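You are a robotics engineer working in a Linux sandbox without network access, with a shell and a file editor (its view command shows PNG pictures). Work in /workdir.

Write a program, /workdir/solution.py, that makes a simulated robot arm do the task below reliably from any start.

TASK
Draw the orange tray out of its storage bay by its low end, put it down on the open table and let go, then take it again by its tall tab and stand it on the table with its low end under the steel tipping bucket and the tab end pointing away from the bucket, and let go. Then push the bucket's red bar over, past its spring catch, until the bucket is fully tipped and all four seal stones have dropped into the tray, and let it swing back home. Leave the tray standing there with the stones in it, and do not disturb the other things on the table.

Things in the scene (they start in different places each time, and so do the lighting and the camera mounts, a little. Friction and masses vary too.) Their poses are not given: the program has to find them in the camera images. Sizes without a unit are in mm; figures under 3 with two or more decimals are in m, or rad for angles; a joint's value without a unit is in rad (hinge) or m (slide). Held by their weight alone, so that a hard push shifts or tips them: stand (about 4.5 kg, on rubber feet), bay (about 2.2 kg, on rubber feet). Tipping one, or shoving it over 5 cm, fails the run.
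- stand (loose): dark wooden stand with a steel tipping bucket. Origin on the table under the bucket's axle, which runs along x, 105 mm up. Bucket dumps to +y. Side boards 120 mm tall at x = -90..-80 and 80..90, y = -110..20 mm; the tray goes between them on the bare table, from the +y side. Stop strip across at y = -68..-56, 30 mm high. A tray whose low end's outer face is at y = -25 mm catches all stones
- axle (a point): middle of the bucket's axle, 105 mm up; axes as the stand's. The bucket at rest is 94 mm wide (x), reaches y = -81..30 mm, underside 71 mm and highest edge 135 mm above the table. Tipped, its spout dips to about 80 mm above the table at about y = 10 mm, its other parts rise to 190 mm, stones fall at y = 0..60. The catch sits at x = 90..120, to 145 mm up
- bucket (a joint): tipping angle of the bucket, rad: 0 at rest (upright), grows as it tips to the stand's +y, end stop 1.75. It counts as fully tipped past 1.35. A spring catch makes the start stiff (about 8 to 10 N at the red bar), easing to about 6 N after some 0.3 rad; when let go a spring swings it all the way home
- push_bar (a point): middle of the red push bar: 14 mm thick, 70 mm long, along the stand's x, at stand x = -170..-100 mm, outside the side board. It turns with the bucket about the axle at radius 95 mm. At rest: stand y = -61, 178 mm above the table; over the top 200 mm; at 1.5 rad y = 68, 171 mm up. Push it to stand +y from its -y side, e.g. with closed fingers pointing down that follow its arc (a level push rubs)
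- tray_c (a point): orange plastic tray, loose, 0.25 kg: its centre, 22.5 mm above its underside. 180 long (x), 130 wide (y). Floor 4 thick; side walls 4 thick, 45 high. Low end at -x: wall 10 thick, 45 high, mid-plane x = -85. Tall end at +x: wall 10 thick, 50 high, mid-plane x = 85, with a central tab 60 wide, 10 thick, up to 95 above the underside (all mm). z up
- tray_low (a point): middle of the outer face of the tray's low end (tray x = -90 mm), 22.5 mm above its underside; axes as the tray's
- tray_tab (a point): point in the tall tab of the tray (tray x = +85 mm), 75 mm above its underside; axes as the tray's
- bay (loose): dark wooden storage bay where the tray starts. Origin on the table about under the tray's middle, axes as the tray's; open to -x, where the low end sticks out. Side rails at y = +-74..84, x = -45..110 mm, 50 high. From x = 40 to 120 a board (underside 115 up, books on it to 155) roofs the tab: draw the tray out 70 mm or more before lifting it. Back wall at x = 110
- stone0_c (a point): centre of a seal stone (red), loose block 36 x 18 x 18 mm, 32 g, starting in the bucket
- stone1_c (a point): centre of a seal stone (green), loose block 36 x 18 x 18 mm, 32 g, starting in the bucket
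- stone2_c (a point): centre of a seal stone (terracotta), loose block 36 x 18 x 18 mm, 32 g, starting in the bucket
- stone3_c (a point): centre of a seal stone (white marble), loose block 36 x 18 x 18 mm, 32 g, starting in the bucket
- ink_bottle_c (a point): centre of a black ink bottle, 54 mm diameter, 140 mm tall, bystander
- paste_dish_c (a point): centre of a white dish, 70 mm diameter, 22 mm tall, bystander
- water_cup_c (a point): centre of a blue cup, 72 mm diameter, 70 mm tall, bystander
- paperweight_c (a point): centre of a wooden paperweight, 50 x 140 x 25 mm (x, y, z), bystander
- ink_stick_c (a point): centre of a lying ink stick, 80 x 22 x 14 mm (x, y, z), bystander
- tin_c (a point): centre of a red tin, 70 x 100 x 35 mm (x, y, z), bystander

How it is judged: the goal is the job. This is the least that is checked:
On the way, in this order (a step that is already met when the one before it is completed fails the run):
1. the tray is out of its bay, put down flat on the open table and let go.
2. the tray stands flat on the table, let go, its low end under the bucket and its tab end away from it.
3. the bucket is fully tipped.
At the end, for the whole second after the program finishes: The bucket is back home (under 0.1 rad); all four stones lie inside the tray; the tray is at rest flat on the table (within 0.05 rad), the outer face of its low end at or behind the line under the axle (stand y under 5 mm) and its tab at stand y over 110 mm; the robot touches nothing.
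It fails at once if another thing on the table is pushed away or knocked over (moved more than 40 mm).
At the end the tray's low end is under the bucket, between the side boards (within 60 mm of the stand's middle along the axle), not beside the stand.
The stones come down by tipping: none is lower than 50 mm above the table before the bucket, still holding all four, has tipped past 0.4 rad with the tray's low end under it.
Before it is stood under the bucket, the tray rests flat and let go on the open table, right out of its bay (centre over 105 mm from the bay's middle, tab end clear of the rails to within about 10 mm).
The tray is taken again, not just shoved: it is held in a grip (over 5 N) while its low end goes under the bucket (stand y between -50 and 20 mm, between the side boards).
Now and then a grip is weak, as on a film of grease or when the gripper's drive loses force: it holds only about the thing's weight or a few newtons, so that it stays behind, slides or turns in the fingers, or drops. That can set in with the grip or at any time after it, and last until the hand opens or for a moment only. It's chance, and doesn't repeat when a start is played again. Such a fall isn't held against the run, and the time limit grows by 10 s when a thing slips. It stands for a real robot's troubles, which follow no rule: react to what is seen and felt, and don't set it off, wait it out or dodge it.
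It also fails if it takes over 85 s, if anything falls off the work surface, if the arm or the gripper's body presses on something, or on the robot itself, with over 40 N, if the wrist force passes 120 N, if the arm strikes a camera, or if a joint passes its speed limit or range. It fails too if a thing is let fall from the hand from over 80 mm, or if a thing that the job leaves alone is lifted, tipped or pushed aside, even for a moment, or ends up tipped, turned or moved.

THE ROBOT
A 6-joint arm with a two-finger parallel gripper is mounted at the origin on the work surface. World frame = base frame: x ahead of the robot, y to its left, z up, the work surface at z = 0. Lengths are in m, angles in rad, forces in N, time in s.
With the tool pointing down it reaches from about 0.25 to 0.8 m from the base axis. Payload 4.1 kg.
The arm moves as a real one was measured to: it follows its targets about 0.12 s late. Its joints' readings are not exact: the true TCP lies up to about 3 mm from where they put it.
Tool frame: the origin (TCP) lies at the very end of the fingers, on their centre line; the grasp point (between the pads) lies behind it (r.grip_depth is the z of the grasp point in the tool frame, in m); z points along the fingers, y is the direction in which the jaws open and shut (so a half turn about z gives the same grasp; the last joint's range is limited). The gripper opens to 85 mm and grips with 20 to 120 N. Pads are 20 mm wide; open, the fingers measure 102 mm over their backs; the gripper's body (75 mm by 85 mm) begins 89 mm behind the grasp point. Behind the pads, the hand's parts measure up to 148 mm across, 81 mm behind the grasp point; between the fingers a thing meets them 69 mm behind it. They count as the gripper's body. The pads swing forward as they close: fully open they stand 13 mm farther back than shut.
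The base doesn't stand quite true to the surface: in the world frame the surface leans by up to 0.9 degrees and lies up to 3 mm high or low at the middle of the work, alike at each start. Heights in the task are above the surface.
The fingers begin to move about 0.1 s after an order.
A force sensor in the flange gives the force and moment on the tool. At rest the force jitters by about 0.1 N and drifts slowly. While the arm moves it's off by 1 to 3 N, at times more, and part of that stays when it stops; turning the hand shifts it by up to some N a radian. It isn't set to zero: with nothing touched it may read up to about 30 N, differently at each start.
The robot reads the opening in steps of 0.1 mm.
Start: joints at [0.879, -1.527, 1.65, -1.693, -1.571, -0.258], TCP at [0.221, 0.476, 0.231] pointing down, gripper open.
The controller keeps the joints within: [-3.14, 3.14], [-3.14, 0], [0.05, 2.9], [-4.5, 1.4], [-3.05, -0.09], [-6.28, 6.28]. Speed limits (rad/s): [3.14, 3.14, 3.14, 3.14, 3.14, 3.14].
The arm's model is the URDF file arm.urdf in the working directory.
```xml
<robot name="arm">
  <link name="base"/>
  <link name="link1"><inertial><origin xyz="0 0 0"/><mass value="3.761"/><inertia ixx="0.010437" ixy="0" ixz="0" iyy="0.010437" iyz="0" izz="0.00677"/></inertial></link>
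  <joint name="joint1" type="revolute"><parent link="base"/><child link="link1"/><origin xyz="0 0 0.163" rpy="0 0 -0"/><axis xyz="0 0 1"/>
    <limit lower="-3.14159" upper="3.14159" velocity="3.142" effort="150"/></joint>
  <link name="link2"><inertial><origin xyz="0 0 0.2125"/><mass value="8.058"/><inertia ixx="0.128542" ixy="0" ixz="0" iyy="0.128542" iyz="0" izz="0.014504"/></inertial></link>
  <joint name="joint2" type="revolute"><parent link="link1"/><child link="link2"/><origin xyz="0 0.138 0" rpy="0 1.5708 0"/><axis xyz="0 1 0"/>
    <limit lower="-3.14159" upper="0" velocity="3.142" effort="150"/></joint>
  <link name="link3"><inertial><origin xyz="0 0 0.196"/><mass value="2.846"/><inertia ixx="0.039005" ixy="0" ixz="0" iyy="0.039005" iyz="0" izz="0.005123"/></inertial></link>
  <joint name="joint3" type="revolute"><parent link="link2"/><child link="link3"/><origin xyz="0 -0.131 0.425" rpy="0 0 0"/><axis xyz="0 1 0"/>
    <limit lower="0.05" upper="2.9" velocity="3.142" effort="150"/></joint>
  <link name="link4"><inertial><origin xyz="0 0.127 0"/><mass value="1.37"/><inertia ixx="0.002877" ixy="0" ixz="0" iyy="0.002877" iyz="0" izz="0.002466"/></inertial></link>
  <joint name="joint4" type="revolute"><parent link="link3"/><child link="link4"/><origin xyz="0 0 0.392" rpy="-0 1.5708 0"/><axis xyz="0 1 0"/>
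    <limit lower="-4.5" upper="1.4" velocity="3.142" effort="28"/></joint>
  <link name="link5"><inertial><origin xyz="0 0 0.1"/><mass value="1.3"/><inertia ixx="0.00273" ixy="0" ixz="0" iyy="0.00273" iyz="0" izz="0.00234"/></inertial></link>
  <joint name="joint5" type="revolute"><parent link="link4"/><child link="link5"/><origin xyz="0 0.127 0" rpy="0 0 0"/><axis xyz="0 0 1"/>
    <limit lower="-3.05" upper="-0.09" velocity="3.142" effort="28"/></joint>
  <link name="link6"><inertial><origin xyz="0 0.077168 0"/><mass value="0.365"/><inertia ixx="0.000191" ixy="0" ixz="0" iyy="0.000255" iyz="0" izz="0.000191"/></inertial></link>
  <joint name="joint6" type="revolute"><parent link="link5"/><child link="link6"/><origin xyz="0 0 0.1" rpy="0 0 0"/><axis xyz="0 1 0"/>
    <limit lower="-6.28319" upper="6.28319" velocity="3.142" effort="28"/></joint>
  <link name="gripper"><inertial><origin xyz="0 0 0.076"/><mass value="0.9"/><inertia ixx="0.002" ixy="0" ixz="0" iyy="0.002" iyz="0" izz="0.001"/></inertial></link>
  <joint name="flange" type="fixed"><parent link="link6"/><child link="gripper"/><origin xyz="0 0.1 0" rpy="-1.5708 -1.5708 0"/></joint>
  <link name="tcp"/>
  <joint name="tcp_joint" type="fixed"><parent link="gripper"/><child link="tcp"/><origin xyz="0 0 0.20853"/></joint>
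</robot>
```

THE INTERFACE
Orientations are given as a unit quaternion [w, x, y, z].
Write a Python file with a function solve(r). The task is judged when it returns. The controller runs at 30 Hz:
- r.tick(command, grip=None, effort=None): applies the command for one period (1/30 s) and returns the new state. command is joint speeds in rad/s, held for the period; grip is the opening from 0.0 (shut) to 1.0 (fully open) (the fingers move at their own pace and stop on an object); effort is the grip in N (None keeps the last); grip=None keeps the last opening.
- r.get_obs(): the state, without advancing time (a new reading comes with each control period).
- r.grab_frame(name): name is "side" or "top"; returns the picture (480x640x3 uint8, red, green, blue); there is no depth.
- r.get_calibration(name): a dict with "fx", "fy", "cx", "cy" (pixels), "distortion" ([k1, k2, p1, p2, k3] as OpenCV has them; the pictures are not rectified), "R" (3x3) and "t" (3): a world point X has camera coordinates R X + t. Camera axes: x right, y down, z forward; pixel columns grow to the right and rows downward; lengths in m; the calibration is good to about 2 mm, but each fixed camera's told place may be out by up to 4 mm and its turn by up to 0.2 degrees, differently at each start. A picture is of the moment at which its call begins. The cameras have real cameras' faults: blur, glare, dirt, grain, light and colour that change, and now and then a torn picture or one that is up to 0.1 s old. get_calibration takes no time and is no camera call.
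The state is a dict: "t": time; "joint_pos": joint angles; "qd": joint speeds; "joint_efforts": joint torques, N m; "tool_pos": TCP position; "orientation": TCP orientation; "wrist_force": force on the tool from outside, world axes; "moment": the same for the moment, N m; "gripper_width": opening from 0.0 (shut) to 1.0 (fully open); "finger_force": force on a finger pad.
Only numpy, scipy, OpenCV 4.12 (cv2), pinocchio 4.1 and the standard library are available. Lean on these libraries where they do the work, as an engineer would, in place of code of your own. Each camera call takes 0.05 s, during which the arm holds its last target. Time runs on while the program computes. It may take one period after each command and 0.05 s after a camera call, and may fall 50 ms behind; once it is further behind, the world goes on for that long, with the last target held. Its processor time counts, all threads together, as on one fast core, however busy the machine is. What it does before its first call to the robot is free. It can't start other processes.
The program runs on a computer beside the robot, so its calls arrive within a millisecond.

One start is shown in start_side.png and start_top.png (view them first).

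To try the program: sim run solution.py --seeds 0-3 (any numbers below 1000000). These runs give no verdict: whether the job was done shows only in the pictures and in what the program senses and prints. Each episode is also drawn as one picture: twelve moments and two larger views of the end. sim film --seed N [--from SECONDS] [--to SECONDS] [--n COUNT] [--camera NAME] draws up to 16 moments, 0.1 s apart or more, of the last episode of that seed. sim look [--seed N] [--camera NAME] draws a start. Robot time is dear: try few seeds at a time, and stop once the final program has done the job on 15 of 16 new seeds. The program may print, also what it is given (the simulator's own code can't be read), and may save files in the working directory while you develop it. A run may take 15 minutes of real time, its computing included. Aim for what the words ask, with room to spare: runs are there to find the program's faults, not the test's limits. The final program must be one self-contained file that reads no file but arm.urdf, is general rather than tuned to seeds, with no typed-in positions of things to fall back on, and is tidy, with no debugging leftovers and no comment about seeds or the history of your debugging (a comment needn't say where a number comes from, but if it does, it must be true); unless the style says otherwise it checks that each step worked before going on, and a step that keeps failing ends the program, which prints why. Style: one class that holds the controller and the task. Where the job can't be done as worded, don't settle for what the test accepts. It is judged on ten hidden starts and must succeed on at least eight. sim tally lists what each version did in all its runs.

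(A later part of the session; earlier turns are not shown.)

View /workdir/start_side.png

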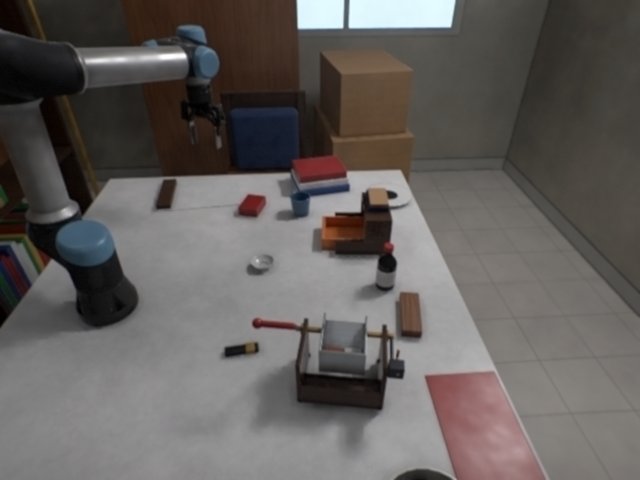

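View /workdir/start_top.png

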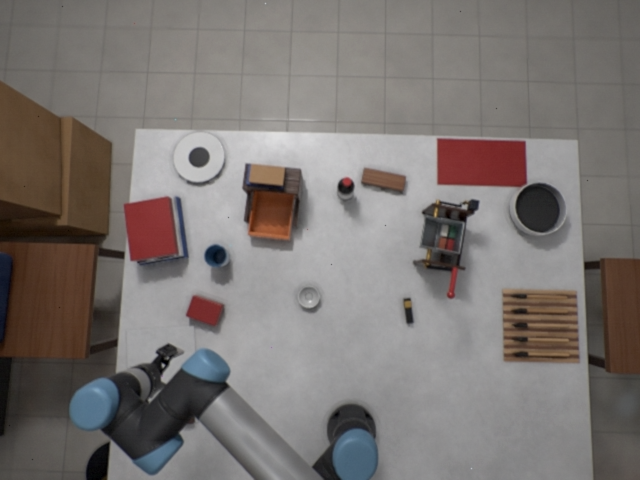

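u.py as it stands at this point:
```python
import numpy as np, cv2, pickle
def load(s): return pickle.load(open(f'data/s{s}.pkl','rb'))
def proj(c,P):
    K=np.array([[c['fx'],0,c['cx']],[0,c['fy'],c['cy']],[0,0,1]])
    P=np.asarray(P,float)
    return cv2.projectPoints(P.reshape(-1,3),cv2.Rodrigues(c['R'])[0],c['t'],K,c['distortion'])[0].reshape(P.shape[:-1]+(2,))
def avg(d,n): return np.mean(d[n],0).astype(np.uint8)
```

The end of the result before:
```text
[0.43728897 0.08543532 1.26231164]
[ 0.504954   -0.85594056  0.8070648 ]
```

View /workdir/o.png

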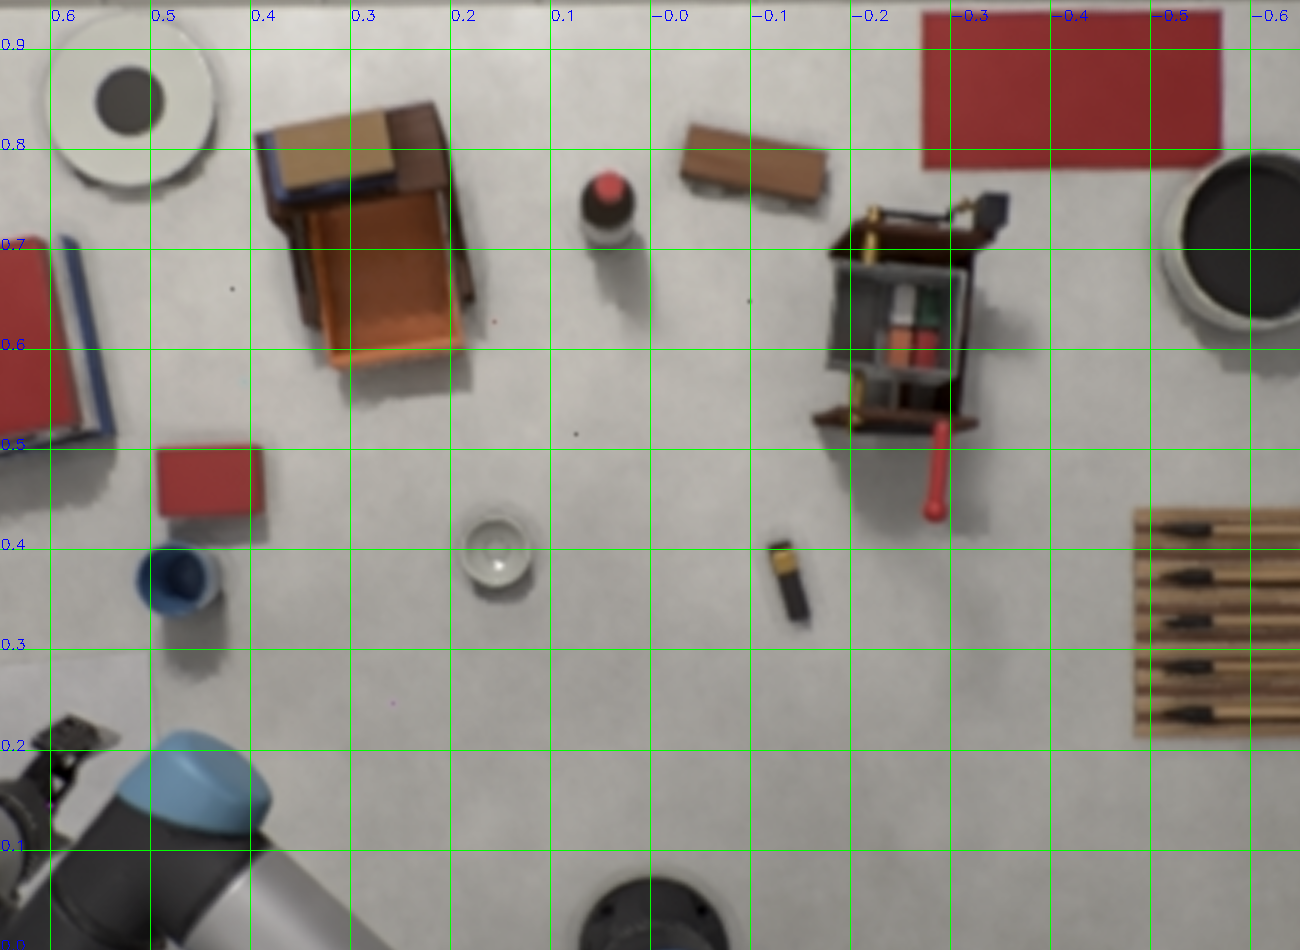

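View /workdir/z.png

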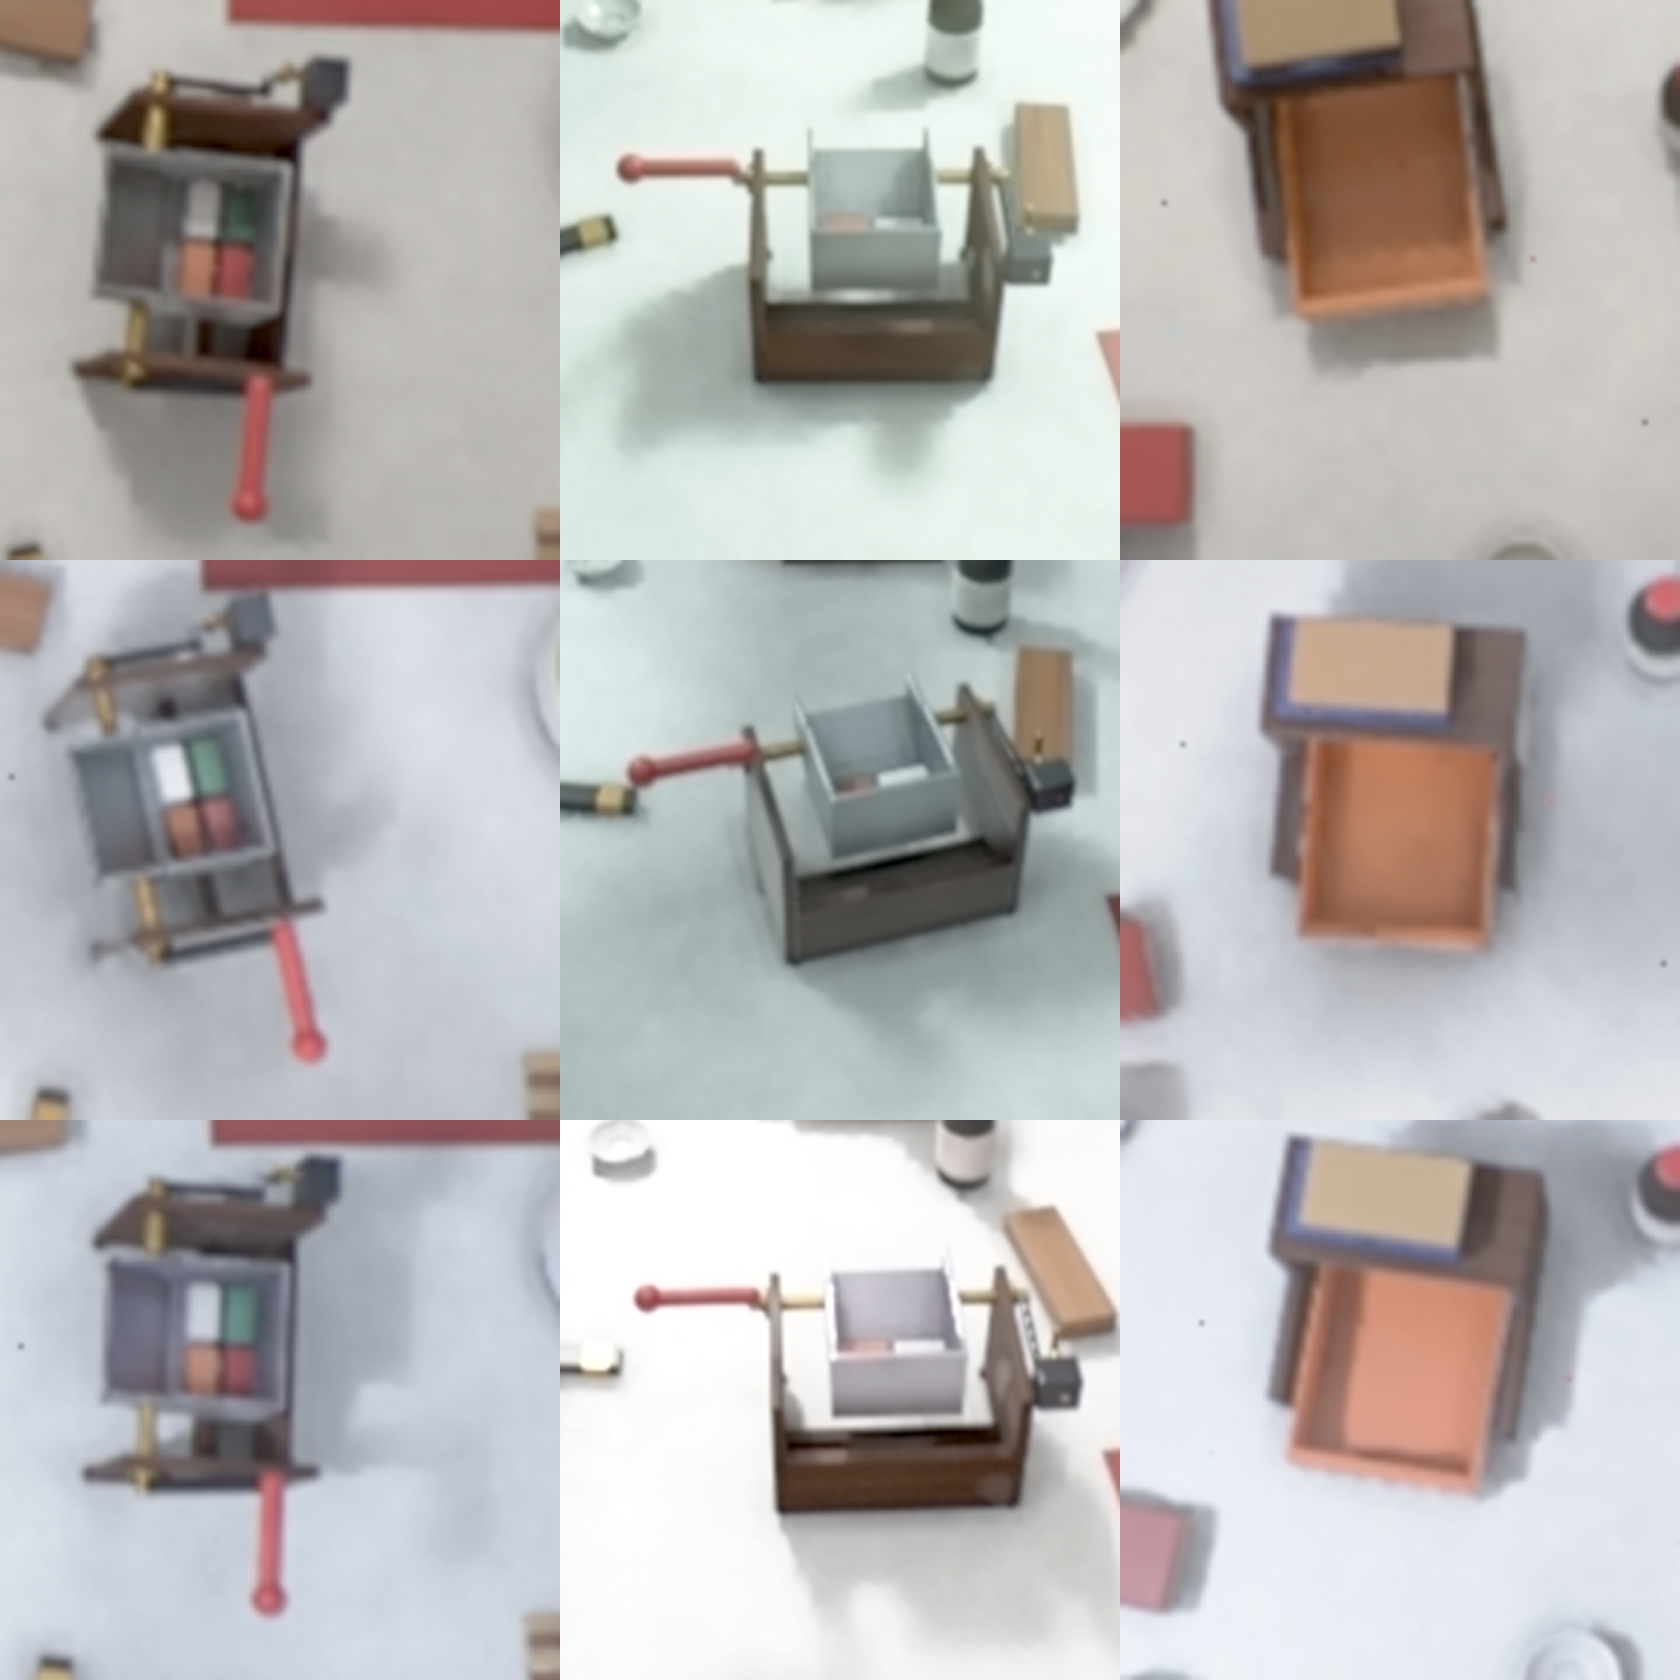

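```bash
cd /workdir; cat > probe.py <<'E'
import numpy as np, pinocchio as pin, pickle
def solve(r):
    m=pin.buildModelFromUrdf('arm.urdf');d=m.createData();fid=m.getFrameId('tcp')
    S={'q':r.get_obs()['joint_pos'].copy()};log=[]
    def fk(q): pin.framesForwardKinematics(m,d,q);return d.oMf[fid].copy()
    def ik(p,R,q):
        for i in range(8):
            M=fk(q);e=np.r_[p-M.translation,pin.log3(R@M.rotation.T)]
            q=q+np.linalg.solve(pin.computeFrameJacobian(m,d,q,fid,pin.LOCAL_WORLD_ALIGNED),e)
        return q
    R=fk(S['q']).rotation
    def go(p,g=None):
        q=ik(p,R,S['q']);o=r.tick((q-S['q'])*30,g);S['q']=q;log.append((p.copy(),q,o));return o
    def move(p,T):
        a=fk(S['q']).translation
        for s in np.linspace(0,1,int(T*30))[1:]: go(a+(np.array(p)-a)*s**3*(10-15*s+6*s*s),0.)
    for x,y in ((.45,.3),(.6,.08),(.48,-.04),(.3,0.)):
        move([x,y,.1],1.3);move([x,y,.02],.7);p=np.array([x,y,.02])
        for i in range(10):o=go(p)
        f0=o['wrist_force'];print('track',o['tool_pos']-p,o['joint_pos']-S['q'])
        while p[2]>-.02:
            p[2]-=.015/30;o=go(p)
            if o['wrist_force'][2]-f0[2]>4:break
        print(x,y,o['tool_pos'],p,o['wrist_force']-f0,o['gripper_width'],o['finger_force'])
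        move([x,y,.1],.6)
    pickle.dump(log,open('data/probe.pkl','wb'))
E
sim run probe.py --seeds 7; python -c "
import pickle,numpy as np
np.set_printoptions(precision=3,suppress=True,linewidth=200)
L=pickle.load(open('data/probe.pkl','rb'))
for p,q,o in L[:260:3]: print('%.2f'%o['t'],p,o['tool_pos'],o['wrist_force']-L[0][2]['wrist_force'],o['moment']-L[0][2]['moment'],'%.3f %.1f'%(o['gripper_width'],o['finger_force']))
"
```

```text
seed 7: ran (18.67 s)
  peaks (forces smoothed over 0.04 s; joint_speed as a share of its limit): {'wrist_N': 76.19, 'joint_speed': 0.37}
  printed:
    track [-1.62244484e-05 -8.45663046e-07  7.15477180e-06] [ 6.05183878e-06 -3.69689011e-06 -1.85618558e-05  8.63968778e-05
      2.82571056e-06  6.04974555e-06]
    0.45 0.3 [ 0.45001736  0.3000031  -0.00280671] [ 0.45    0.3    -0.0045] [-3.01090305 -2.1939558  14.92307627] 0.0 8.082996066659689
    track [-7.19473339e-06  1.88932214e-06  1.46504221e-05] [ 3.42608693e-06 -4.77409590e-06 -3.23743343e-05  8.34658894e-05
     -3.40337277e-06  3.42402185e-06]
    0.6 0.08 [ 0.6001504   0.07995751 -0.00200652] [ 0.6    0.08  -0.004] [-8.42912085 -0.48547256 18.65672311] 0.0 10.022330421488732
    track [-1.81899979e-05  3.40391056e-06  7.11495724e-06] [-4.54258877e-06 -4.31200055e-06 -2.61542582e-05  1.13611741e-04
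     -4.09910139e-06  7.45623104e-06]
    0.48 -0.04 [ 4.80009028e-01 -4.00010533e-02  1.87734817e-04] [ 0.48   -0.04   -0.0015] [-1.80770092  0.48323654  9.18510566] 0.0 5.863600460579619
    track [-4.12459460e-06  1.35373735e-06  2.66103012e-05] [-2.35790729e-07 -4.58894560e-05 -5.33121380e-05  1.31827823e-04
     -1.76787854e-06 -2.36540069e-07]
    0.3 0.0 [ 3.00151800e-01 -8.58139706e-05  1.30995521e-03] [ 0.3     0.     -0.0005] [-9.52449032  5.08962074 32.62896302] 0.0 16.564535382203758
seed 7 drawn, picture: /workdir/pics/film_21_7.png
1 run
0.03 [0.221 0.476 0.231] [0.221 0.476 0.231] [0. 0. 0.] [0. 0. 0.] 0.999 0.0
0.13 [0.223 0.475 0.23 ] [0.221 0.476 0.231] [ 0.028  0.072 -0.163] [0.054 0.025 0.017] 0.959 0.0
0.23 [0.231 0.468 0.225] [0.223 0.474 0.23 ] [-0.999  0.371  0.807] [ 0.106  0.089 -0.001] 0.785 0.0
0.33 [0.248 0.456 0.216] [0.232 0.468 0.225] [-1.333  0.523 -0.116] [0.122 0.117 0.031] 0.609 0.0
0.43 [0.272 0.437 0.202] [0.247 0.456 0.216] [-1.18  -0.624 -0.305] [ 0.119  0.119 -0.013] 0.433 0.0
0.53 [0.302 0.414 0.185] [0.27  0.439 0.203] [-1.019  0.342  0.714] [0.1   0.099 0.008] 0.258 0.0
0.63 [0.335 0.388 0.166] [0.3   0.417 0.186] [-1.598  0.59  -1.701] [0.052 0.066 0.017] 0.082 0.0
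0.73 [0.369 0.363 0.146] [0.332 0.392 0.168] [-3.236  0.325 -0.23 ] [0.046 0.039 0.009] 0.000 0.0
0.83 [0.399 0.339 0.129] [0.365 0.366 0.149] [-0.269 -0.463  0.563] [-0.018 -0.039  0.009] 0.000 0.0
0.93 [0.423 0.321 0.115] [0.395 0.343 0.132] [ 0.018 -1.504  0.472] [-0.046 -0.104  0.017] 0.000 0.0
1.03 [0.439 0.308 0.106] [0.419 0.324 0.118] [-0.516 -2.472  0.094] [-0.072 -0.112  0.019] 0.000 0.0
1.13 [0.448 0.302 0.101] [0.436 0.311 0.108] [ 0.983 -0.193 -0.55 ] [-0.078 -0.126  0.019] 0.000 0.0
1.23 [0.45 0.3  0.1 ] [0.446 0.303 0.102] [ 0.844  0.503 -0.626] [-0.074 -0.116  0.018] 0.000 0.0
1.33 [0.45  0.3   0.099] [0.449 0.301 0.1  ] [-0.169  0.073  0.208] [-0.008 -0.068  0.003] 0.000 0.0
1.43 [0.45  0.3   0.092] [0.45  0.3   0.099] [-0.04  -0.27   1.603] [ 0.006 -0.003  0.013] 0.000 0.0
1.53 [0.45  0.3   0.075] [0.45  0.3   0.091] [-0.266 -1.423  2.762] [-0.002  0.003  0.011] 0.000 0.0
1.63 [0.45  0.3   0.053] [0.45  0.3   0.076] [-1.308  0.185  0.843] [ 0.026 -0.02   0.013] 0.000 0.0
1.73 [0.45  0.3   0.033] [0.45  0.3   0.055] [-0.504 -1.82   2.637] [ 0.015 -0.013  0.021] 0.000 0.0
1.83 [0.45  0.3   0.022] [0.45  0.3   0.036] [-0.854 -1.585  0.277] [ 0.01  -0.003  0.017] 0.000 0.0
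1.93 [0.45 0.3  0.02] [0.45  0.3   0.025] [ 0.728  1.409 -1.925] [ 0.024 -0.022  0.017] 0.000 0.0
2.03 [0.45 0.3  0.02] [0.45  0.3   0.021] [ 0.72  -0.25   0.229] [ 0.017 -0.01   0.002] 0.000 0.0
2.13 [0.45 0.3  0.02] [0.45 0.3  0.02] [-0.565  0.256  0.181] [0.019 0.015 0.022] 0.000 0.0
2.23 [0.45 0.3  0.02] [0.45 0.3  0.02] [-0.443  0.469  0.324] [ 0.02  -0.003  0.018] 0.000 0.0
2.33 [0.45  0.3   0.019] [0.45 0.3  0.02] [-0.368  0.472  0.107] [0.042 0.008 0.012] 0.000 0.0
2.43 [0.45  0.3   0.017] [0.45  0.3   0.019] [-0.579  0.715  0.368] [ 0.006 -0.003  0.016] 0.000 0.0
2.53 [0.45  0.3   0.016] [0.45  0.3   0.018] [-0.418  0.641  0.713] [0.033 0.008 0.026] 0.000 0.0
2.63 [0.45  0.3   0.014] [0.45  0.3   0.016] [-0.333  0.537  0.406] [ 0.03  -0.005  0.005] 0.000 0.0
2.73 [0.45  0.3   0.013] [0.45  0.3   0.015] [1.134 0.348 0.509] [ 0.035 -0.02  -0.011] 0.000 0.0
2.83 [0.45  0.3   0.011] [0.45  0.3   0.013] [-0.039  0.452  0.872] [ 0.019 -0.018 -0.009] 0.000 0.0
2.93 [0.45 0.3  0.01] [0.45  0.3   0.012] [-0.084  0.08   0.615] [ 0.027 -0.019  0.   ] 0.000 0.0
3.03 [0.45  0.3   0.008] [0.45 0.3  0.01] [-0.167  0.054  0.509] [ 0.    -0.009  0.004] 0.000 0.0
3.13 [0.45  0.3   0.007] [0.45  0.3   0.009] [ 0.125 -0.192 -0.072] [-0.009 -0.018  0.013] 0.000 0.0
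3.23 [0.45  0.3   0.005] [0.45  0.3   0.007] [ 0.1   -0.178  0.301] [ 0.006 -0.006  0.002] 0.000 0.0
3.33 [0.45  0.3   0.004] [0.45  0.3   0.006] [0.281 0.043 0.2  ] [ 0.03  -0.01  -0.007] 0.000 0.0
3.43 [0.45  0.3   0.002] [0.45  0.3   0.004] [-0.222  0.123  0.489] [0.018 0.    0.001] 0.000 0.0
3.53 [0.45  0.3   0.001] [0.45  0.3   0.003] [ 0.178 -0.101  1.116] [-0.008  0.008  0.014] 0.000 0.0
3.63 [ 0.45   0.3   -0.001] [0.45  0.3   0.001] [-0.471  0.523 -0.121] [0.03  0.004 0.012] 0.000 0.0
3.73 [ 0.45   0.3   -0.002] [ 0.45  0.3  -0.  ] [-0.812 -0.39  -0.287] [-0.009 -0.003  0.02 ] 0.000 0.0
3.83 [ 0.45   0.3   -0.004] [ 0.45   0.3   -0.002] [-0.47  -0.352 -0.209] [-0.003 -0.006  0.013] 0.000 0.0
3.93 [ 0.45   0.3   -0.004] [ 0.45   0.3   -0.003] [-11.059  -5.216  26.621] [-1.629  3.395  0.002] 0.000 13.0
4.03 [0.45  0.3   0.005] [ 0.45   0.3   -0.003] [ 0.405  0.686 -0.981] [ 0.064 -0.008  0.012] 0.000 0.0
4.13 [0.45  0.3   0.031] [0.45  0.3   0.006] [-1.739 -1.697 -2.61 ] [ 0.004 -0.005  0.037] 0.000 0.0
4.23 [0.45  0.3   0.065] [0.45  0.3   0.029] [-0.262 -0.29  -1.227] [ 0.02  -0.022  0.025] 0.000 0.0
4.33 [0.45  0.3   0.091] [0.45 0.3  0.06] [ 0.311  0.337 -0.253] [ 0.003 -0.024 -0.005] 0.000 0.0
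4.43 [0.45 0.3  0.1 ] [0.451 0.3   0.086] [1.795 0.16  2.338] [-0.    -0.038  0.004] 0.000 0.0
4.53 [0.45 0.3  0.1 ] [0.451 0.3   0.097] [-0.763  0.476  1.266] [ 0.031 -0.01   0.026] 0.000 0.0
4.63 [0.453 0.296 0.1  ] [0.451 0.299 0.1  ] [-0.88   1.256  0.122] [0.094 0.013 0.002] 0.000 0.0
4.73 [0.46  0.285 0.1  ] [0.453 0.296 0.1  ] [-0.788  0.999  1.179] [0.12  0.072 0.016] 0.000 0.0
4.83 [0.472 0.267 0.1  ] [0.46  0.286 0.1  ] [-1.756  1.352  0.55 ] [0.144 0.076 0.017] 0.000 0.0
4.93 [0.49  0.242 0.1  ] [0.472 0.268 0.1  ] [-3.152 -0.022  0.12 ] [0.119 0.089 0.014] 0.000 0.0
5.03 [0.51  0.212 0.1  ] [0.489 0.244 0.1  ] [-0.76   1.324  0.598] [ 0.091  0.042 -0.002] 0.000 0.0
5.13 [0.532 0.179 0.1  ] [0.509 0.215 0.1  ] [-1.29  -0.605 -0.308] [0.066 0.025 0.004] 0.000 0.0
5.23 [0.554 0.148 0.1  ] [0.53  0.183 0.1  ] [0.421 0.329 0.352] [-0.013 -0.01   0.029] 0.000 0.0
5.33 [0.572 0.121 0.1  ] [0.551 0.152 0.1  ] [-1.237 -0.902 -0.37 ] [-0.051 -0.06  -0.002] 0.000 0.0
5.43 [0.586 0.1   0.1  ] [0.57  0.125 0.1  ] [ 0.236 -0.238  0.332] [-0.081 -0.081 -0.002] 0.000 0.0
5.53 [0.595 0.087 0.1  ] [0.584 0.103 0.1  ] [-0.346  0.095  1.971] [-0.091 -0.08   0.005] 0.000 0.0
5.63 [0.599 0.081 0.1  ] [0.594 0.089 0.1  ] [ 0.701 -0.839 -0.796] [-0.123 -0.096  0.001] 0.000 0.0
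5.73 [0.6  0.08 0.1 ] [0.598 0.082 0.1  ] [ 0.06  -0.062  1.058] [-0.051 -0.068  0.012] 0.000 0.0
5.83 [0.6   0.08  0.098] [0.6  0.08 0.1 ] [-0.574  0.213  0.497] [-0.022 -0.008  0.014] 0.000 0.0
5.93 [0.6   0.08  0.087] [0.6   0.08  0.097] [-1.305 -0.612  0.519] [0.015 0.019 0.018] 0.000 0.0
6.03 [0.6   0.08  0.067] [0.6   0.08  0.087] [-0.208 -0.356  1.785] [ 0.006 -0.015  0.013] 0.000 0.0
6.13 [0.6   0.08  0.045] [0.6   0.08  0.069] [-0.604 -0.058  1.103] [ 0.018 -0.035  0.019] 0.000 0.0
6.23 [0.6   0.08  0.028] [0.6   0.08  0.048] [-1.261  0.922  0.775] [ 0.013 -0.031 -0.001] 0.000 0.0
6.33 [0.6   0.08  0.021] [0.6   0.08  0.031] [-0.378  0.043 -0.073] [ 0.009 -0.016 -0.01 ] 0.000 0.0
6.43 [0.6  0.08 0.02] [0.6   0.08  0.023] [0.496 0.222 0.278] [0.002 0.003 0.013] 0.000 0.0
6.53 [0.6  0.08 0.02] [0.6  0.08 0.02] [-0.165 -0.082  0.822] [-0.002 -0.03   0.013] 0.000 0.0
6.63 [0.6  0.08 0.02] [0.6  0.08 0.02] [0.354 0.062 1.665] [ 0.005 -0.025 -0.011] 0.000 0.0
6.73 [0.6  0.08 0.02] [0.6  0.08 0.02] [ 0.398 -0.05   1.284] [ 0.014 -0.028  0.009] 0.000 0.0
6.83 [0.6   0.08  0.018] [0.6  0.08 0.02] [ 0.467 -0.094  0.973] [ 0.024 -0.042  0.013] 0.000 0.0
6.93 [0.6   0.08  0.017] [0.6   0.08  0.019] [-0.123 -0.455  0.865] [-0.011 -0.001  0.018] 0.000 0.0
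7.03 [0.6   0.08  0.015] [0.6   0.08  0.017] [-0.844  0.399  0.873] [ 0.013 -0.016 -0.003] 0.000 0.0
7.13 [0.6   0.08  0.014] [0.6   0.08  0.016] [-0.225 -0.192  0.83 ] [ 0.014 -0.013  0.012] 0.000 0.0
7.23 [0.6   0.08  0.012] [0.6   0.08  0.014] [-0.754  0.214  1.301] [0.02  0.003 0.015] 0.000 0.0
7.33 [0.6   0.08  0.011] [0.6   0.08  0.013] [0.475 0.388 0.472] [-0.014 -0.026  0.005] 0.000 0.0
7.43 [0.6   0.08  0.009] [0.6   0.08  0.011] [0.019 0.151 1.137] [ 0.025 -0.019 -0.013] 0.000 0.0
7.53 [0.6   0.08  0.008] [0.6  0.08 0.01] [-0.535  0.072  0.621] [ 0.015 -0.015 -0.002] 0.000 0.0
7.63 [0.6   0.08  0.006] [0.6   0.08  0.008] [0.495 0.189 0.623] [ 0.001 -0.014  0.019] 0.000 0.0
7.73 [0.6   0.08  0.005] [0.6   0.08  0.007] [0.306 0.484 0.766] [0.021 0.005 0.029] 0.000 0.0
7.83 [0.6   0.08  0.003] [0.6   0.08  0.005] [0.17  0.461 0.227] [ 0.014 -0.02   0.006] 0.000 0.0
7.93 [0.6   0.08  0.002] [0.6   0.08  0.004] [-0.296  0.23   0.194] [0.015 0.002 0.006] 0.000 0.0
8.03 [0.6  0.08 0.  ] [0.6   0.08  0.002] [ 0.136 -0.488  0.558] [ 0.002 -0.017  0.009] 0.000 0.0
8.13 [ 0.6    0.08  -0.001] [0.6   0.08  0.001] [-0.526  0.079  0.547] [-0.003  0.004  0.005] 0.000 0.0
8.23 [ 0.6    0.08  -0.003] [ 0.6    0.08  -0.001] [ 0.313 -0.639 -0.209] [-0.021 -0.011  0.002] 0.000 0.0
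8.33 [ 0.6    0.08  -0.004] [ 0.6    0.08  -0.002] [-8.031 -0.536 19.941] [-0.085  2.557 -0.019] 0.000 10.0
8.43 [0.6  0.08 0.  ] [ 0.6    0.08  -0.002] [-11.86   -0.454  23.188] [-0.116  3.633 -0.023] 0.000 11.3
8.53 [0.6   0.08  0.021] [0.6   0.08  0.002] [-0.45  -0.159 -1.566] [-0.009 -0.015  0.007] 0.000 0.0
8.63 [0.6   0.08  0.054] [0.6  0.08 0.02] [ 1.076 -0.246 -1.411] [-0.012 -0.007  0.015] 0.000 0.0
```

```bash
cd /workdir; cat > vis.py <<'E'
import itertools
import cv2
import numpy as np
from scipy import ndimage

# How a surface looks beside the bare table: (darker, warmer in colour); nan where it can't be told.
WOOD, ORANGE, RED, OTHER = (1, 0), (np.nan, 1), (np.nan, 1), (np.nan, 0)

def boxes(*rows):
    """Rows of (x0, x1, y0, y1, z0, z1 in mm, look) as an array in m."""
    return np.array([[*(np.array(row[:6]) / 1000), *row[6]] for row in rows])

TRAY = boxes((-90, 90, -65, 65, 0, 45, ORANGE), (80, 90, -65, 65, 0, 50, ORANGE),
             (80, 90, -30, 30, 0, 95, ORANGE))
BAY = boxes((-45, 110, 74, 84, 0, 50, WOOD), (-45, 110, -84, -74, 0, 50, WOOD),
            (40, 120, 74, 84, 0, 115, WOOD), (40, 120, -84, -74, 0, 115, WOOD),
            (110, 120, -84, 84, 0, 115, WOOD), (40, 120, -84, 84, 115, 125, WOOD),
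            (50, 115, -30, 75, 125, 155, (np.nan,np.nan)))
STAND = boxes((-90, -80, -110, 20, 0, 120, WOOD), (80, 90, -110, 20, 0, 120, WOOD),
              (-80, 80, -110, -100, 0, 60, WOOD), (-80, 80, -68, -56, 0, 30, WOOD),
              (-47, 47, -81, 30, 71, 135, OTHER), (92, 120, -115, -85, 110, 145, OTHER),
              (-178, -100, -68, -54, 171, 185, RED))
def rot(yaw):
    c, s = np.cos(yaw), np.sin(yaw)
    return np.array([[c, -s, 0], [s, c, 0], [0, 0, 1]])
def to_world(pose, points):
    return np.asarray(points, float) @ rot(pose[2]).T + [pose[0], pose[1], 0]
def to_local(pose, points):
    return (np.asarray(points, float) - [pose[0], pose[1], 0]) @ rot(pose[2])

class V:
    def __init__(s,r):
        s.r=r; s.cal={n:r.get_calibration(n) for n in ('top','side')}
    def project(self, cam, points):
        c = self.cal[cam]
        K = np.array([[c["fx"], 0, c["cx"]], [0, c["fy"], c["cy"]], [0, 0, 1]])
        p = points @ c["R"].T + c["t"]
        x, y = p[..., 0] / p[..., 2], p[..., 1] / p[..., 2]
        k1, k2, p1, p2, k3 = c["distortion"]
        r2 = x*x+y*y
        g = 1 + r2*(k1+r2*(k2+r2*k3))
        return np.stack([c['fx']*(x*g+2*p1*x*y+p2*(r2+2*x*x))+c['cx'], c['fy']*(y*g+p1*(r2+2*y*y)+2*p2*x*y)+c['cy']],-1).astype(np.float32)
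    def plan_view(self, cam, img, z):
        uv = self.project(cam, np.dstack([GX, GY, np.full_like(GX, z)]))
        return cv2.remap(img, uv, None, cv2.INTER_LINEAR, borderMode=cv2.BORDER_REPLICATE)
    def take(self):
        self.rgb={};self.feat={}
        for cam in self.cal:
            img = np.median([self.r.grab_frame(cam) for _ in range(3)], axis=0).astype(np.float32)
            white = np.median(self.plan_view(cam, img, 0)[REACH], axis=0)
            img = img / white
            self.rgb[cam]=img
            self.feat[cam] = np.dstack([-img.mean(2), 1.5*(img[..., 0] - (img[..., 1] + img[..., 2]) / 2)])
    def edges(self, cam, model, pose, others):
        eye = -self.cal[cam]['R'].T @ self.cal[cam]['t']
        pts, dirs = [], []
        for box in model:
            span = box[:6].reshape(3, 2)
            for axis in range(3):
                n = int((span[axis, 1] - span[axis, 0]) / 0.007)
                ticks = list(span)
                ticks[axis] = np.linspace(*span[axis], n + 2)[1:-1]
                p = np.stack(np.meshgrid(*ticks), -1).reshape(-1, 3)
                pts.append(p); dirs.append(np.tile(np.eye(3)[axis], (len(p), 1)))
        pts = to_world(pose, np.vstack(pts)); dirs = np.vstack(dirs) @ rot(pose[2]).T
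        across = np.cross(dirs, pts - eye)
        across *= 0.002 / np.linalg.norm(across, axis=1, keepdims=True)
        def seen(points):
            depth, look = np.full(len(points), np.inf), np.zeros((len(points), 2))
            for b, at in [(model, pose), *others]:
                o = to_local(at, eye)
                d = (to_local(at, points) - o)[:, None]
                t0, t1 = (b[:, 0:6:2] - o) / d, (b[:, 1:6:2] - o) / d
                near, far = np.minimum(t0, t1).max(2), np.maximum(t0, t1).min(2)
                near[near > far] = np.inf
                hit = near.min(1) < depth
                depth[hit], look[hit] = near.min(1)[hit], b[near.argmin(1)[hit], 6:]
            return depth, look
        (da,a),(db,b)=seen(pts+across),seen(pts-across)
        contrast=np.nan_to_num(a-b)
        keep=contrast.any(1)&(abs(np.minimum(da,db)-1)<0.02)
        pts,dirs,across,contrast=pts[keep],dirs[keep],across[keep],contrast[keep]
        uv=self.project(cam,pts)
        tan=self.project(cam,pts+0.005*dirs)-uv
        length=np.linalg.norm(tan,axis=1)
        nrm=tan[:,::-1]*[1,-1]/length[:,None]
        nrm*=np.sign(np.sum(nrm*(self.project(cam,pts+across)-uv),1))[:,None]
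        return pts,uv,nrm,contrast,length/length.sum()
    def search(self, cams, model, pose, others, shift, turn, width):
        grid=np.array(list(itertools.product(np.linspace(-1,1,13),repeat=3)))*[shift,shift,turn]
        score=0
        for cam in cams:
            pts,uv,nrm,contrast,w=self.edges(cam,model,pose,others)
            local=to_local(pose,pts)
            J=np.stack([np.sum(nrm*(self.project(cam,to_world(pose+d,local))-uv),1)/.002 for d in .002*np.eye(3)],1)
            off=np.rint(4*J@grid.T).astype(int)
            k=int(4*width); R=abs(off).max()+k
            line=(uv[:,None]+nrm[:,None]*np.arange(-R,R+1)[:,None]/4).astype(np.float32)
            prof=np.einsum('ijk,ik->ij',cv2.remap(self.feat[cam],line,None,cv2.INTER_LINEAR),contrast)
            resp=np.tanh(ndimage.gaussian_filter1d(prof,k,axis=1,order=1)*k*2.5/0.35)
            score=score+w@np.take_along_axis(resp,off+R,1)/len(cams)
        return pose+grid[np.argmax(score)],score.max()
    def refine(self,model,pose,others):
        pose,_=self.search(('top','side'),model,pose,others,.015,.12,1.5)
        out=[]
        for cam in ('top','side'):
            p,_=self.search((cam,),model,pose,others,.012,.06,1.)
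            p,s=self.search((cam,),model,p,others,.003,.02,.75)
            out.append((p,s))
        return out
    def best(self,model,guesses,others):
        return max((self.search(('top','side'),model,np.array(g),others,.03,.2,2.) for g in guesses),key=lambda f:f[1])
    def peaks(self,score,n):
        score=score*REACH
        top=np.argwhere((score==ndimage.maximum_filter(score,25))&(score>0))
        top=sorted(top,key=lambda ij:-score[tuple(ij)])[:n]
        return [(GX[i,j],GY[i,j],score[i,j]) for i,j in top]
    def find_stand(self):
        ridge=[]
        for cam in self.cal:
            im=self.rgb[cam]
            red=self.plan_view(cam,im[...,0]-im[...,1]-abs(im[...,1]-im[...,2]),.178)
            red=cv2.morphologyEx(np.maximum(red,0),cv2.MORPH_TOPHAT,np.ones((9,9)))
            ridge.append(cv2.GaussianBlur(red,(0,0),4))
        pk=self.peaks(np.minimum(*ridge),2)
        g=[(*(np.array([x,y])-(rot(a)@[-.14,-.061,0])[:2]),a) for x,y,_ in pk[:1] for a in np.arange(-8,8)*np.pi/8]
        return self.best(STAND,g,[]),pk
    def find_bay(self):
        ms=[]
        for cam in self.cal:
            im=self.rgb[cam]
            o=np.minimum(im[...,0]-im[...,1],3*(im[...,1]-im[...,2]))
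            ms.append(cv2.GaussianBlur(self.plan_view(cam,np.maximum(o,0),.03),(0,0),8))
        pk=self.peaks(np.sqrt(ms[0]*ms[1]),2)
        g=[(*(np.array([x,y])+(rot(a)@[.025,0,0])[:2]),a) for x,y,_ in pk[:1] for a in np.arange(-8,8)*np.pi/8]
        return self.best(np.vstack([BAY,TRAY]),g,[]),pk
CELL=.004
GX,GY=np.meshgrid(np.arange(0.1,.92,CELL),np.arange(-.7,.7,CELL),indexing='ij')
REACH=(np.hypot(GX,GY)>.25)&(np.hypot(GX,GY)<.85)
E
cat > tv.py <<'E'
from u import load
from vis import *
import time,sys
np.set_printoptions(precision=3,suppress=True,linewidth=200)
class R:
    def __init__(s,d): s.d=d;s.i=0
    def get_calibration(s,n): return s.d[n+'_cal']
    def grab_frame(s,n): s.i+=1; return s.d[n][s.i%len(s.d[n])]
def draw(v,cam,items,centre,h,S=520):
    u,w=v.project(cam,np.array(centre)).astype(int);k=S/(2*h)
    im=cv2.resize((np.clip(v.rgb[cam][w-h:w+h,u-h:u+h,::-1]*.8,0,1)**.7*255).astype(np.uint8),(S,S),interpolation=cv2.INTER_CUBIC)
    for m,p,o,col in items:
        for q in v.edges(cam,m,p,o)[1]: cv2.circle(im,tuple(np.rint((q-[u-h,w-h]+.5)*k-.5).astype(int)),1,col,-1)
    return im
if __name__=='__main__':
  rows=[]
  for s in range(20):
    v=V(R(load(s)));t=time.process_time();v.take()
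    (st,ss),pk=v.find_stand();(b,bs),pb=v.find_bay()
    S=v.refine(STAND,st,[]);B=v.refine(BAY,b,[(TRAY,b)]);T=v.refine(TRAY,b,[(BAY,B[0][0])])
    print(s,'%.1fs'%(time.process_time()-t),np.array(pk)[:,2],np.array(pb)[:,2],*[f'| {x[0][0]} {(x[1][0]-x[0][0])*1000} {x[0][1]:.2f} {x[1][1]:.2f}' for x in (S,B,T)])
    if s in (7,1,0):
        rows.append(np.hstack([draw(v,c,[(STAND,S[i][0],[],(0,255,0))],[*st[:2]+[-.03,-.04],.08],(60,95)[i],450) for i,c in enumerate(('top','side'))]+[draw(v,c,[(BAY,B[i][0],[(TRAY,T[i][0])],(0,255,0)),(TRAY,T[i][0],[(BAY,B[i][0])],(255,0,0))],[*b[:2],.06],50,450) for i,c in enumerate(('top','side'))]))
  cv2.imwrite('z.png',np.vstack(rows))
E
OMP_NUM_THREADS=1 python tv.py
```

View /workdir/z.png

```text
0 0.9s [0.152 0.044] [0.313 0.124] | [ 0.618 -0.237 -0.179] [-3.    -1.5   -3.333] 0.57 0.63 | [ 0.675  0.25  -0.04 ] [-5.5   -7.     6.667] 0.51 0.59 | [ 0.673  0.25  -0.013] [-7.5   -8.5    3.333] 0.48 0.44
1 0.8s [0.144 0.024] [0.343 0.122] | [ 0.604 -0.176  0.16 ] [  4.5   -10.5   -16.667] 0.44 0.50 | [ 0.618  0.246 -0.103] [  1.5   -17.     13.333] 0.56 0.64 | [ 0.625  0.244 -0.063] [  0.5 -14.5 -30. ] 0.64 0.37
2 0.9s [0.112 0.031] [0.338 0.121] | [ 0.593 -0.237 -0.159] [-0.5  4.5 10. ] 0.48 0.55 | [ 0.684  0.262 -0.147] [-5.    -7.    26.667] 0.57 0.58 | [ 0.687  0.261 -0.09 ] [ -6.5    -5.5   -16.667] 0.67 0.36
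3 1.0s [0.151 0.026] [0.398 0.093] | [ 0.577 -0.243  0.037] [  0.5   1.  -20. ] 0.42 0.50 | [ 0.632  0.256 -0.103] [ -2.    -10.     16.667] 0.46 0.65 | [ 0.628  0.258 -0.077] [ -1.  -14.5   0. ] 0.56 0.43
4 0.8s [0.141 0.04 ] [0.339 0.151] | [ 0.634 -0.218 -0.153] [ 1.  -1.5 -0. ] 0.48 0.57 | [0.677 0.276 0.017] [-2.5   -5.5   13.333] 0.52 0.52 | [0.682 0.277 0.033] [-1.    -2.5    6.667] 0.55 0.37
5 0.8s [0.113 0.03 ] [0.378 0.104] | [ 0.625 -0.193 -0.083] [ 2.    -1.     6.667] 0.55 0.60 | [ 0.639  0.246 -0.187] [-1.5 -3.5 10. ] 0.59 0.55 | [ 0.643  0.246 -0.163] [ -1.5    -9.5   -23.333] 0.65 0.50
6 0.9s [0.157 0.041] [0.315 0.121] | [ 0.608 -0.234 -0.043] [  2.5   4.5 -10. ] 0.39 0.51 | [ 0.613  0.223 -0.023] [  2.5    -1.    -13.333] 0.54 0.58 | [ 0.616  0.222 -0.023] [2.    0.    6.667] 0.63 0.38
7 0.9s [0.095 0.042] [0.268 0.117] | [ 0.611 -0.188 -0.093] [  1.      2.    -13.333] 0.54 0.53 | [0.678 0.264 0.17 ] [ -4.     -1.5   -13.333] 0.53 0.57 | [0.682 0.264 0.163] [ -1.   -1.5 -40. ] 0.61 0.30
8 0.8s [0.143 0.023] [0.331 0.089] | [ 0.594 -0.182  0.11 ] [ -1.  -3. -20.] 0.48 0.49 | [0.63  0.251 0.043] [ -2.5   -10.5    -3.333] 0.46 0.53 | [0.639 0.249 0.033] [-3.5 -8.5  0. ] 0.62 0.40
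9 0.9s [0.108 0.028] [0.335 0.108] | [ 0.635 -0.235  0.1  ] [ -6.5  -0.5 -10. ] 0.51 0.52 | [0.64  0.265 0.043] [-13.     -8.     36.667] 0.51 0.60 | [0.64  0.264 0.117] [-9.5   -5.5   -3.333] 0.62 0.41
10 0.9s [0.1   0.053] [0.373 0.14 ] | [ 0.637 -0.244 -0.133] [0.5 5.5 0. ] 0.49 0.47 | [0.623 0.267 0.093] [-3.5   -2.5   43.333] 0.56 0.54 | [0.623 0.264 0.167] [ -3.5   3.5 -10. ] 0.69 0.34
11 0.8s [0.094 0.035] [0.325 0.111] | [ 0.574 -0.218 -0.167] [7.5 1.  0. ] 0.36 0.54 | [ 0.654  0.248 -0.003] [ 3.5   -2.5   16.667] 0.43 0.52 | [0.664 0.245 0.017] [ 0.5   -0.5   -3.333] 0.59 0.39
12 0.8s [0.149 0.035] [0.38  0.135] | [ 0.586 -0.181 -0.113] [ -1.   1. -10.] 0.42 0.63 | [ 0.642  0.282 -0.059] [ -6.  -9. -50.] 0.34 0.54 | [ 0.651  0.279 -0.099] [ -8.     -5.5   -13.333] 0.62 0.50
13 0.9s [0.092 0.034] [0.333 0.097] | [ 0.633 -0.19  -0.09 ] [ -3.5   0.5 -10. ] 0.51 0.54 | [ 0.649  0.222 -0.02 ] [-5.    -7.5   16.667] 0.46 0.46 | [ 0.654  0.223 -0.003] [-13.   -4.5 -60. ] 0.50 0.38
14 0.9s [0.175 0.026] [0.334 0.089] | [ 0.627 -0.227  0.14 ] [  0.     -5.    -26.667] 0.38 0.47 | [ 0.624  0.262 -0.107] [ -1.    -15.     26.667] 0.50 0.67 | [ 0.626  0.262 -0.073] [  1.5 -13.5 -10. ] 0.63 0.40
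15 0.9s [0.141 0.029] [0.273 0.114] | [ 0.617 -0.191 -0.163] [  0.5  -2.5 -10. ] 0.54 0.61 | [0.636 0.23  0.153] [ -1.5  -8.  -10. ] 0.61 0.46 | [0.64  0.23  0.176] [  1.5  -8.  -20. ] 0.56 0.29
16 1.0s [0.123 0.046] [0.424 0.183] | [ 0.606 -0.229 -0.06 ] [ 4.5    2.    -3.333] 0.52 0.56 | [ 0.655  0.219 -0.1  ] [ 0.    -6.    16.667] 0.49 0.53 | [ 0.667  0.217 -0.083] [-2.  -0.5 20. ] 0.63 0.48
17 0.9s [0.116 0.028] [0.383 0.117] | [ 0.624 -0.24  -0.043] [  4.5  -6.  -10. ] 0.40 0.53 | [ 0.647  0.259 -0.137] [  0.5 -13.5  10. ] 0.50 0.51 | [ 0.643  0.26  -0.107] [  2.5   -10.5    33.333] 0.67 0.38
18 0.8s [0.125 0.047] [0.323 0.12 ] | [ 0.597 -0.198 -0.147] [ 2.5    1.    -6.667] 0.46 0.48 | [0.663 0.259 0.04 ] [-1.5  1.5  0. ] 0.54 0.48 | [0.663 0.26  0.033] [ -3.5     1.    -13.333] 0.58 0.29
19 0.9s [0.114 0.031] [0.386 0.122] | [ 0.601 -0.18  -0.156] [ 0.5   -4.    -6.667] 0.46 0.58 | [0.642 0.248 0.117] [ -2.5   -10.     23.333] 0.46 0.54 | [0.641 0.244 0.153] [ -1.  -6. -10.] 0.69 0.45
```

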